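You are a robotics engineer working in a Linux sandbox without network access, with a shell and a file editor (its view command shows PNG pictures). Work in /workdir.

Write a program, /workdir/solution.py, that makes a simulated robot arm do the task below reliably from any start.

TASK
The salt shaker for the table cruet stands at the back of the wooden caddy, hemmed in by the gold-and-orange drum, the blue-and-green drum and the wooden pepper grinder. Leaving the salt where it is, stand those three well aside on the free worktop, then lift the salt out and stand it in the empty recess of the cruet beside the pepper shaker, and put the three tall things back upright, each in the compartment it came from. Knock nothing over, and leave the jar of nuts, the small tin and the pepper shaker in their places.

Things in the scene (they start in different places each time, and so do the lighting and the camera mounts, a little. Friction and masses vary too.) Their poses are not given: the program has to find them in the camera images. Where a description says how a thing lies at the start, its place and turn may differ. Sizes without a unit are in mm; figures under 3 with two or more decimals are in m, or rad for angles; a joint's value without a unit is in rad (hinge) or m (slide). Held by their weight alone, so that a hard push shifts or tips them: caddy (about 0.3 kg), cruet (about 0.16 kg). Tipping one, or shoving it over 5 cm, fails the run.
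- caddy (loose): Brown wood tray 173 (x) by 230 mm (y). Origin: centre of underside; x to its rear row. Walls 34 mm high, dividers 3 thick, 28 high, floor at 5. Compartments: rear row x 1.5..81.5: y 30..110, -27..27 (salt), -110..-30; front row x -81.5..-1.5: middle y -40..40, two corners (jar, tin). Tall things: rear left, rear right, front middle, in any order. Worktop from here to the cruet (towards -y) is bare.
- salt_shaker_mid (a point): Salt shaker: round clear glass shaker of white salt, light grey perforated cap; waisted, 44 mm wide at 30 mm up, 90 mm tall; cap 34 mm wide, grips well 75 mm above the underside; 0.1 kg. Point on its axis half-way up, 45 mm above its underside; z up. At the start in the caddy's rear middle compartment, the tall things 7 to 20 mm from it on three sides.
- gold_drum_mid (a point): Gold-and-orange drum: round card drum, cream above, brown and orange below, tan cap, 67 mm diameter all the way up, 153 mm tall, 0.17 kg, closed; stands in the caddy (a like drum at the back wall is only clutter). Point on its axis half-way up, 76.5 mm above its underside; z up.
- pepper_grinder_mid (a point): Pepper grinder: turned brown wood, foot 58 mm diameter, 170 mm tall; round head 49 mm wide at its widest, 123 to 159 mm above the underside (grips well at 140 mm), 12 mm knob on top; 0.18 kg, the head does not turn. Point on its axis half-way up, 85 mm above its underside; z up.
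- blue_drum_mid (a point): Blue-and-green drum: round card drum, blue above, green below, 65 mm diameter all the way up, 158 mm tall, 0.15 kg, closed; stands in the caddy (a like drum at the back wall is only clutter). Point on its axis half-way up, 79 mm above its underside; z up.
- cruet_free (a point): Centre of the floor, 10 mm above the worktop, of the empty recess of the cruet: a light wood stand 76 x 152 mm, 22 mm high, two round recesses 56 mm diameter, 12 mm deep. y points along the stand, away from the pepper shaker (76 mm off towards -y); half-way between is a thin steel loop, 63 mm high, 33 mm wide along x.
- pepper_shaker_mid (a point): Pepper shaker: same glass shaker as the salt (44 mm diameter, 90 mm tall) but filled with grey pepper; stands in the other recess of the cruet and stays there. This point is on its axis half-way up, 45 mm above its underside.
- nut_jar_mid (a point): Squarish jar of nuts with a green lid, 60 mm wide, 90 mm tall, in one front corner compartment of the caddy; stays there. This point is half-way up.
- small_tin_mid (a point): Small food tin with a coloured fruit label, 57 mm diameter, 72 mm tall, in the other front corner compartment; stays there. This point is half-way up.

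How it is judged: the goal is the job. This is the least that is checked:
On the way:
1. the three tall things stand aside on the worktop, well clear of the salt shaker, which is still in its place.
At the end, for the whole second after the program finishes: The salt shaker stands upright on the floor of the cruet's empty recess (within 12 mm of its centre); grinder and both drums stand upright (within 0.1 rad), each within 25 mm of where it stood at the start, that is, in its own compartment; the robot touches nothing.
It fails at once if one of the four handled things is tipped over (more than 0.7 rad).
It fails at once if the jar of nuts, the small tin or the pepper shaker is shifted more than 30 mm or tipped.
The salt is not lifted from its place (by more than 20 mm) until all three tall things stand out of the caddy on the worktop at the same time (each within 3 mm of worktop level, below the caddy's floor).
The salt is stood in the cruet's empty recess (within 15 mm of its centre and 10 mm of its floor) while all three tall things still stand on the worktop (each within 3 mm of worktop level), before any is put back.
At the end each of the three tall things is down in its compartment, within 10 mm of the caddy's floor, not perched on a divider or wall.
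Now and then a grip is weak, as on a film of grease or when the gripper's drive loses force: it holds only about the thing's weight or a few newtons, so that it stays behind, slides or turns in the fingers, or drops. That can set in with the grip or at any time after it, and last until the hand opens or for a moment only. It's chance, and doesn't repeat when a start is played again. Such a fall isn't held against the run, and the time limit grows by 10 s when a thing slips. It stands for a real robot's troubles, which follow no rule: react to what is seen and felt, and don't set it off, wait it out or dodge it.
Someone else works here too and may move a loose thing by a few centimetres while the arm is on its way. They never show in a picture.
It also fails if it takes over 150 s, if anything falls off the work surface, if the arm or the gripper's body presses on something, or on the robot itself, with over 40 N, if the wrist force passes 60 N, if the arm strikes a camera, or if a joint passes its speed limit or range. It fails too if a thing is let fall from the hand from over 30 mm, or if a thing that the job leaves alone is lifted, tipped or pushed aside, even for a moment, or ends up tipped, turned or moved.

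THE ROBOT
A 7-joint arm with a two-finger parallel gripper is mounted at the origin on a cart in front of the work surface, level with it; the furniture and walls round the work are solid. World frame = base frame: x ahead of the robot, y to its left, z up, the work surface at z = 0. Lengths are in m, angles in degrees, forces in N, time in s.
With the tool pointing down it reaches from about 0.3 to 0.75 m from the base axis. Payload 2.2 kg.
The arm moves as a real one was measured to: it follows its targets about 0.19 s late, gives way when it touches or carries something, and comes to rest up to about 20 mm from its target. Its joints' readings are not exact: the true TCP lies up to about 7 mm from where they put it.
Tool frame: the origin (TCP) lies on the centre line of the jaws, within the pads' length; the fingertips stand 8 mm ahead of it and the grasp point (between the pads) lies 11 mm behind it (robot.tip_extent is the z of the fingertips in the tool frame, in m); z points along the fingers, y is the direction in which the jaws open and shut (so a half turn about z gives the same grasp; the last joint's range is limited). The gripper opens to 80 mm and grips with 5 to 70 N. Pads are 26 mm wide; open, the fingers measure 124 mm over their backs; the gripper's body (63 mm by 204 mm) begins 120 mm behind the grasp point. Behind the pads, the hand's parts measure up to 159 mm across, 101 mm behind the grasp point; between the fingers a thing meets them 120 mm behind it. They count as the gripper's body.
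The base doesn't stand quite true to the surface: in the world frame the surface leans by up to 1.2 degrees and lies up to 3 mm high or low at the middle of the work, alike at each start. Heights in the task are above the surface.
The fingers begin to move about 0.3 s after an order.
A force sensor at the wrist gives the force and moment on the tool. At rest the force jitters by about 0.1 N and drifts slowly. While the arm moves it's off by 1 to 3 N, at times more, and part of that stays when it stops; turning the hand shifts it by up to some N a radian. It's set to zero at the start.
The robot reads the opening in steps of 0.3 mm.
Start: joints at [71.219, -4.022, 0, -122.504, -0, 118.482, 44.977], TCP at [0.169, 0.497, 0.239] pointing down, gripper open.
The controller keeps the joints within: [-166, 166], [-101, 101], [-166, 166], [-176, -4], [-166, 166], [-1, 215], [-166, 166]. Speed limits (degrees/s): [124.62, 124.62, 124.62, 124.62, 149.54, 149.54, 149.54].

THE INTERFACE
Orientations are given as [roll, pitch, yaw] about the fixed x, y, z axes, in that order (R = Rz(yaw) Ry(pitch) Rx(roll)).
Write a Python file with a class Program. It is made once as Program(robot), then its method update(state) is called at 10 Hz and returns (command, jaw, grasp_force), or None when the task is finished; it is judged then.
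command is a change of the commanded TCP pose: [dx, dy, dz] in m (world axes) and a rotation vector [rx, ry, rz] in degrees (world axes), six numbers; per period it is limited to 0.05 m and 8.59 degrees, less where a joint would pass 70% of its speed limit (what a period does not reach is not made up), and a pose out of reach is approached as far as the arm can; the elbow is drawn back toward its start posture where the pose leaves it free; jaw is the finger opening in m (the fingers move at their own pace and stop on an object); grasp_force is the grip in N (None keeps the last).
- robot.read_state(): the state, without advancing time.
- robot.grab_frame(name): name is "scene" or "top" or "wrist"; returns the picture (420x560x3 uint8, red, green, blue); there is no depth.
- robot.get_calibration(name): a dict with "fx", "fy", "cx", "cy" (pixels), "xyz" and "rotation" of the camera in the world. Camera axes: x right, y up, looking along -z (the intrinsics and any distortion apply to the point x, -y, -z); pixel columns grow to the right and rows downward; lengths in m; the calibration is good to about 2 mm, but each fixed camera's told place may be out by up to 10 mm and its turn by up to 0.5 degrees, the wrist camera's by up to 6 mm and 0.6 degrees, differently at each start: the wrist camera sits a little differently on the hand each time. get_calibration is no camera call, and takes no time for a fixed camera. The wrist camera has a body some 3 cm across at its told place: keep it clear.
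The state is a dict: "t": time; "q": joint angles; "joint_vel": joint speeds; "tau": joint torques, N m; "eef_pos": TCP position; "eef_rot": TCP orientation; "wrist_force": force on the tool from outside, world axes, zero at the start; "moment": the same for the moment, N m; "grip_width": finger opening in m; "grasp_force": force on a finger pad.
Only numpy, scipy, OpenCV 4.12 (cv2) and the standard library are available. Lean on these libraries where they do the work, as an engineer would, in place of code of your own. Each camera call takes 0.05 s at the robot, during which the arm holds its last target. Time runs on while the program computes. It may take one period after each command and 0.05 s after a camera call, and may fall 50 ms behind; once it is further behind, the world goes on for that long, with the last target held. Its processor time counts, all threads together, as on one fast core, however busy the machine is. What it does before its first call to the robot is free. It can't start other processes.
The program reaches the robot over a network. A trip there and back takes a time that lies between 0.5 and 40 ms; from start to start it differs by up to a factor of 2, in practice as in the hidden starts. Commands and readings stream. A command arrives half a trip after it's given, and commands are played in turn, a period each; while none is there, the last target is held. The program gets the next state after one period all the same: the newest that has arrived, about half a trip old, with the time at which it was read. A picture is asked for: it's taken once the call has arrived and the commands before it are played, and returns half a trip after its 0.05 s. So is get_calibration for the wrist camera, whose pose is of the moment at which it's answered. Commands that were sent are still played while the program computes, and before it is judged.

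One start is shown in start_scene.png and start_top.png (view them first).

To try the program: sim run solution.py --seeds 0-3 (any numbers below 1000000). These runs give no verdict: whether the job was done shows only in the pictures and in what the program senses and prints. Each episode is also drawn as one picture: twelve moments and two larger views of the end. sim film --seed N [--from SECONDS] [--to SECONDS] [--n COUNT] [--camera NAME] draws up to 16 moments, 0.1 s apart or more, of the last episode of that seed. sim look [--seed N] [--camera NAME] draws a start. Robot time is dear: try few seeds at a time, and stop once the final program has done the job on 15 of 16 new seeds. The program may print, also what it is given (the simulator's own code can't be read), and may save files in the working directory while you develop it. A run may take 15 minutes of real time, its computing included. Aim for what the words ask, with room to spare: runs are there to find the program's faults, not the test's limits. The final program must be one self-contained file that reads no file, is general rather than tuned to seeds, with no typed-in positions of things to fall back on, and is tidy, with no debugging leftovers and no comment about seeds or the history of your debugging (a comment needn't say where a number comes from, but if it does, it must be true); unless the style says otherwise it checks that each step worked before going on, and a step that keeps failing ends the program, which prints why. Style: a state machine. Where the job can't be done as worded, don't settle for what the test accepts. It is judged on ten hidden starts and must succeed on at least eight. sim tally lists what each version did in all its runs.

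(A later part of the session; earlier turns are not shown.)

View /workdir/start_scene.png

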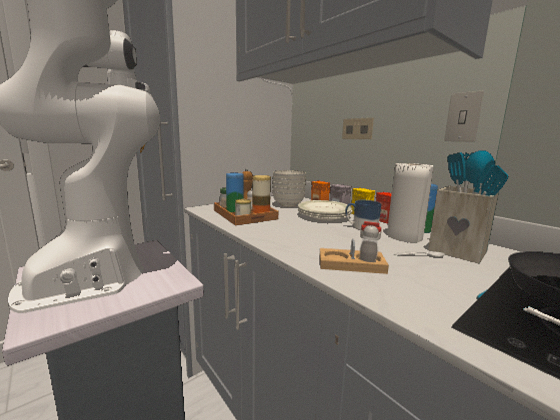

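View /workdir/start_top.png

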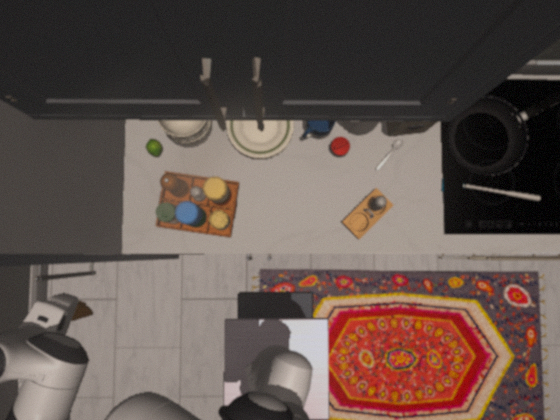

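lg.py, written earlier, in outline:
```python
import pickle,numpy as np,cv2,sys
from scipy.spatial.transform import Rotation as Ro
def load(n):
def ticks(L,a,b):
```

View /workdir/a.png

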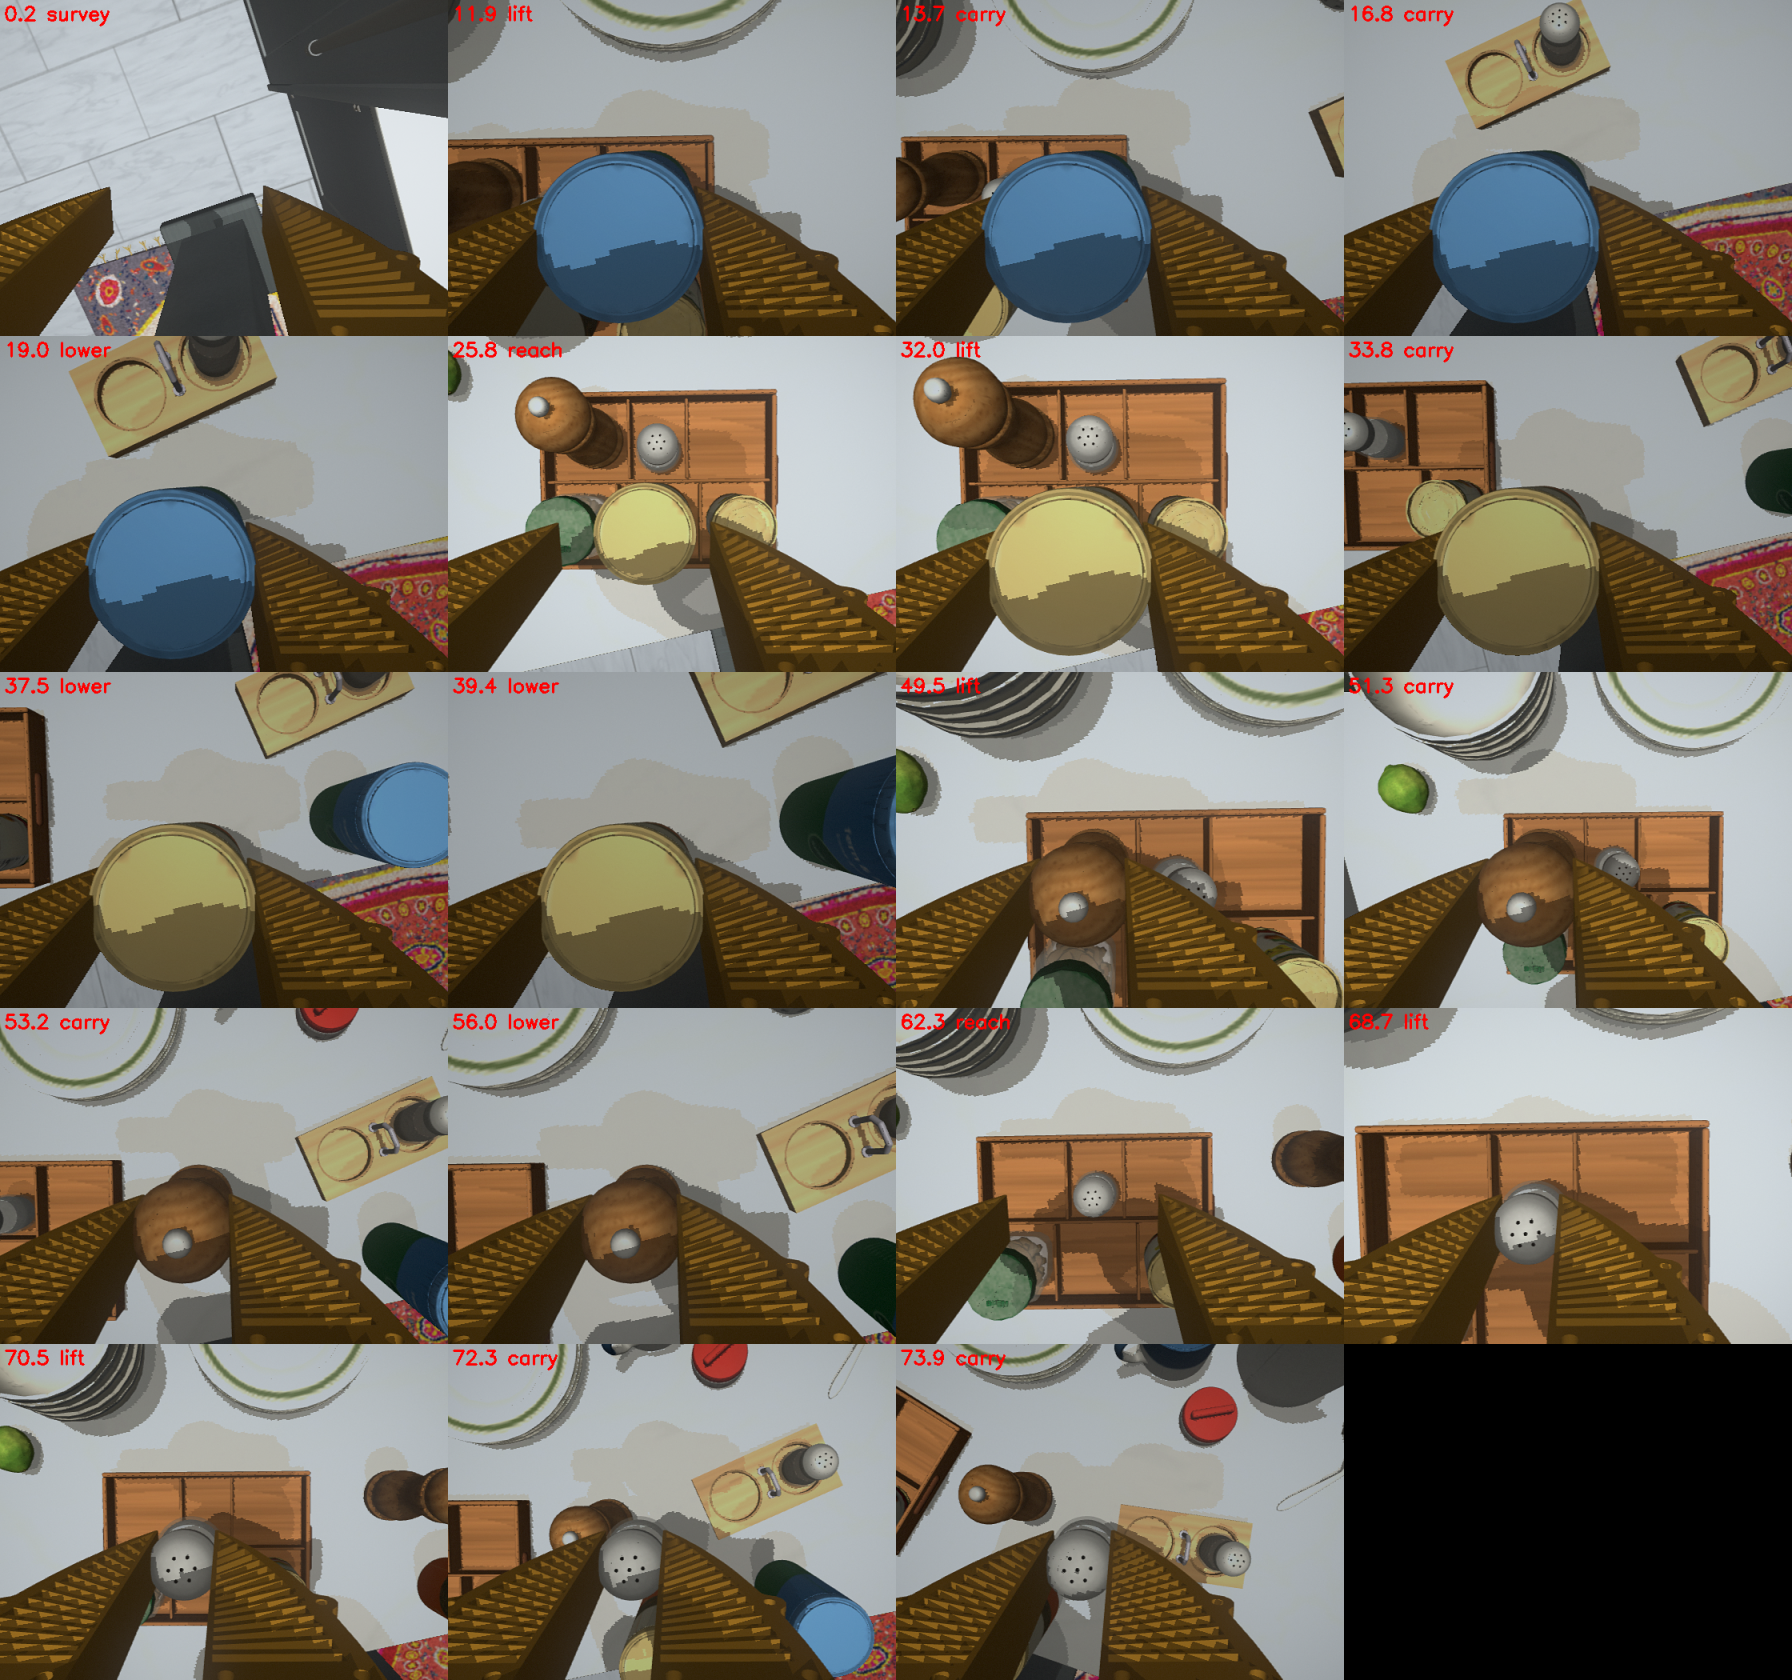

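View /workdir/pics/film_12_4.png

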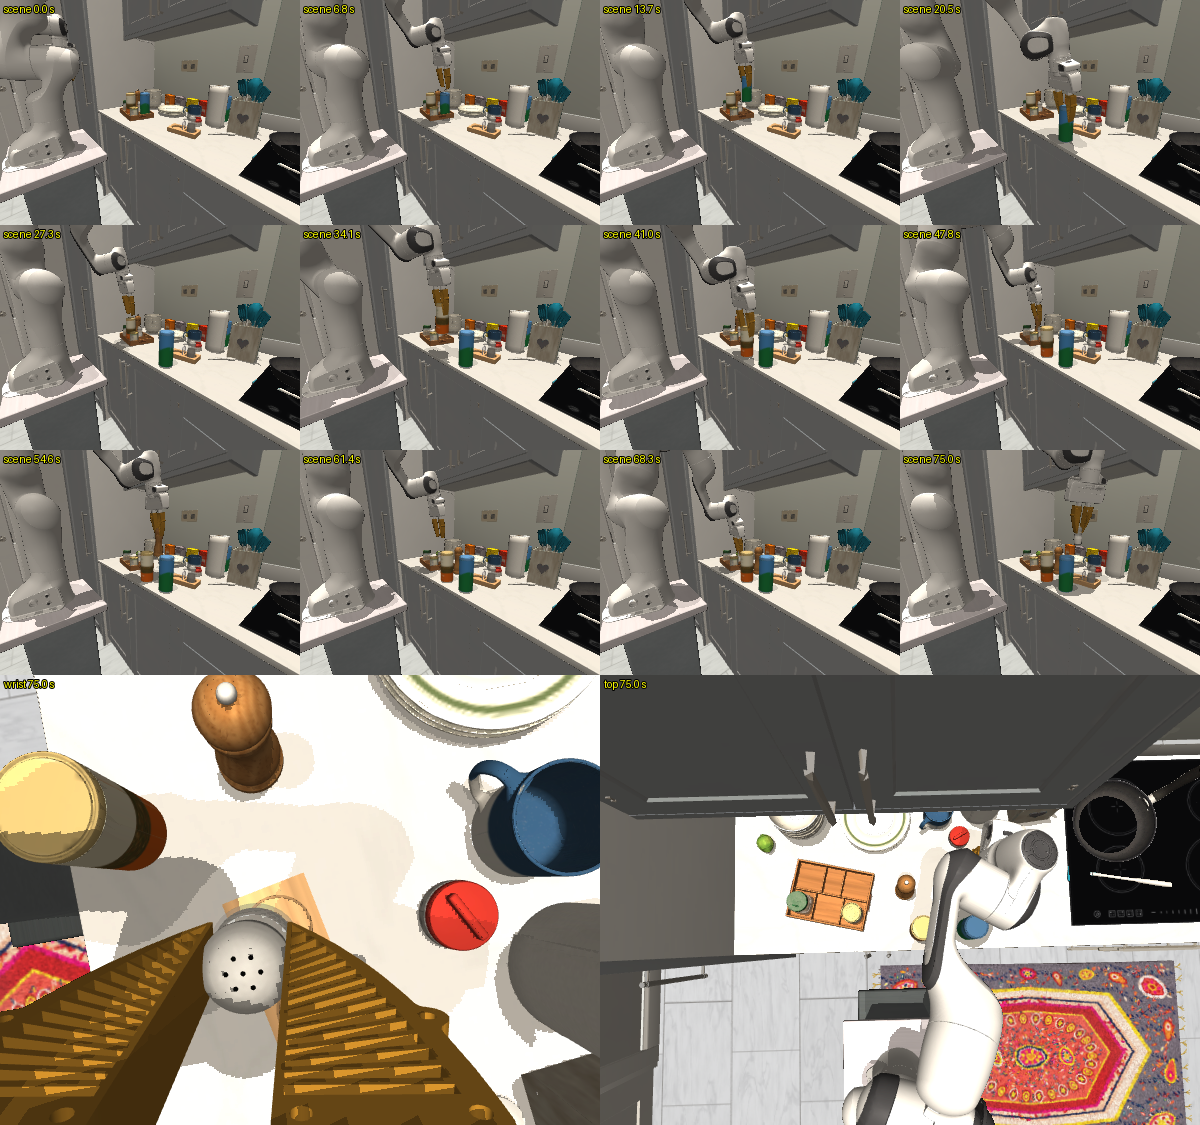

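```bash
cd /workdir; cat > id.py <<'E'
from lg import *
np.set_printoptions(precision=2)
def fkj(q):
    a=[0,0,0,.0825,-.0825,0,.088];dd=[.333,0,.316,0,.384,0,.107+.1973];al=[0,-90,90,90,-90,90,90]
    M=np.eye(4);ax=[];o=[]
    for i in range(7):
        A=np.eye(4);A[:3,:3]=Ro.from_euler('x',al[i],degrees=True).as_matrix();A[0,3]=a[i]
        B=np.eye(4);B[:3,:3]=Ro.from_euler('z',q[i],degrees=True).as_matrix();B[2,3]=dd[i]
        M=M@A@B;ax.append(M[:3,2]);o.append(M[:3,3])
    ax=np.array(ax);o=np.array(o)
    return np.r_[np.cross(ax,M[:3,3]-o).T,ax.T]
img=np.full((1400,1800,3),255,'uint8')
for n in ('ca59','0af8'):
  T=[x for x in load(n) if x[0]=='tick']
  t=np.array([x[1]['t'] for x in T]);q=np.array([x[1]['q'] for x in T]);v=np.array([x[1]['joint_vel'] for x in T])
  E=[]
  for k in range(1,len(T)):
    st=T[k][1];ref,b=T[k-1][2:4]
    e=np.r_[ref[:3]+b[:3]-st['eef_pos'],(Ro.from_rotvec(b[3:])*Ro.from_euler('xyz',[np.pi,-ref[4],ref[3]])*Ro.from_euler('xyz',st['eef_rot'],degrees=True).inv()).as_rotvec()]
    J=fkj(st['q']); E.append(np.degrees(np.linalg.pinv(J)@e))
  E=np.array(E);v=np.gradient(q,t,axis=0)[1:];a=np.gradient(v,t[1:],axis=0)
  for j in range(7):
    m=abs(v[:,j])>1
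    A=np.c_[v[:,j],a[:,j],np.sign(v[:,j]),np.ones(len(v))][m];c=np.linalg.lstsq(A,E[m,j],rcond=None)[0]
    print(n,j+1,c.round(3),np.std(A@c-E[m,j]),m.sum(),'rest',np.percentile(E[abs(v).max(1)<.7,j],[5,50,95]))
  if n=='0af8':
    for j in range(7):
        x=(t[1:]*40).astype(int);y0=100+200*j
        cv2.line(img,(0,y0),(1800,y0),(200,200,200))
        cv2.polylines(img,[np.c_[x,y0-(E[:,j]-.2*v[:,j])*80].astype('int32')],False,(0,0,255))
        cv2.polylines(img,[np.c_[x,y0-v[:,j]*4].astype('int32')],False,(255,0,0))
    print(q[::40])
cv2.imwrite('a.png',img)
E
python3 id.py
```

View /workdir/a.png

```text
ca59 1 [ 0.17  0.02 -0.43 -0.03] 0.4828257467403646 547 rest [-0.5  -0.    0.07]
ca59 2 [ 0.23  0.03  0.94 -0.85] 0.48792111892771356 362 rest [-1.88 -0.56 -0.25]
ca59 3 [ 0.27  0.01 -0.68 -0.3 ] 0.7180579415964911 519 rest [-0.31 -0.05  0.33]
ca59 4 [ 0.29  0.03  0.28 -0.24] 0.7057163164300077 342 rest [-1.24 -0.6   0.73]
ca59 5 [0.19 0.01 0.86 0.24] 0.6067589652485312 317 rest [-1.09 -0.64  1.33]
ca59 6 [0.2  0.02 1.48 0.22] 0.3806771814562319 328 rest [-0.91  0.61  1.72]
ca59 7 [ 0.2   0.02  1.05 -0.32] 0.6084541941938615 370 rest [-1.35  0.76  1.11]
0af8 1 [ 0.18  0.02 -0.46 -0.06] 0.49648661251658405 481 rest [-0.42  0.02  0.25]
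0af8 2 [ 0.24  0.03  0.8  -0.83] 0.5260152998343683 385 rest [-1.79 -1.36 -0.02]
0af8 3 [ 0.27  0.   -0.63 -0.27] 0.6914742725173084 440 rest [-0.44 -0.2   0.28]
0af8 4 [ 0.27  0.03  0.42 -0.39] 0.7518463130210994 346 rest [-1.58 -1.4   0.73]
0af8 5 [0.2  0.   1.04 0.02] 0.4965095533415559 284 rest [-1.06 -0.39  0.92]
0af8 6 [0.19 0.02 1.53 0.29] 0.34070293596128504 335 rest [-0.4   1.15  1.61]
0af8 7 [ 0.21  0.02  1.09 -0.16] 0.6312415228547414 337 rest [-1.1   0.38  1.07]
[[  71.22   -3.87    0.   -122.63    0.    118.47   44.97]
 [  30.57  -12.     -5.75 -125.93   -9.3   121.02   87.36]
 [  17.12    3.3    -3.95 -132.69   -6.6   144.69   75.29]
 [  15.22   -3.69   -1.98 -127.9    -6.26  133.17   74.48]
 [ -18.19  -21.14  -11.01 -145.36   -1.69  134.18   29.7 ]
 [ -25.97  -19.2    -3.4  -147.97    2.98  138.52   25.83]
 [   6.42   -7.16   17.57 -134.76   -5.56  134.56   85.05]
 [  18.51    1.83    5.07 -138.93  -11.76  148.42   90.45]
 [   2.05  -31.52  -12.54 -153.42  -10.52  132.36   54.16]
 [  -6.88  -16.57   -4.42 -160.99   -3.32  154.69   48.87]
 [   6.53    9.63   17.43 -114.49   -9.86  130.78   86.89]
 [  21.82   14.82    2.5  -117.54  -10.75  140.01   89.71]
 [  11.14  -10.    -11.27 -132.11   -4.85  131.52   60.29]
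 [   0.25   -0.11   -3.92 -139.4    -2.98  149.45   56.22]
 [   9.74    2.34   10.03 -122.96   -8.    133.18   82.54]
 [  18.38   14.7     0.64 -129.52  -11.79  152.3    86.39]
 [  20.13   -1.76   -0.32 -120.68   -6.7   127.29   80.84]]
```

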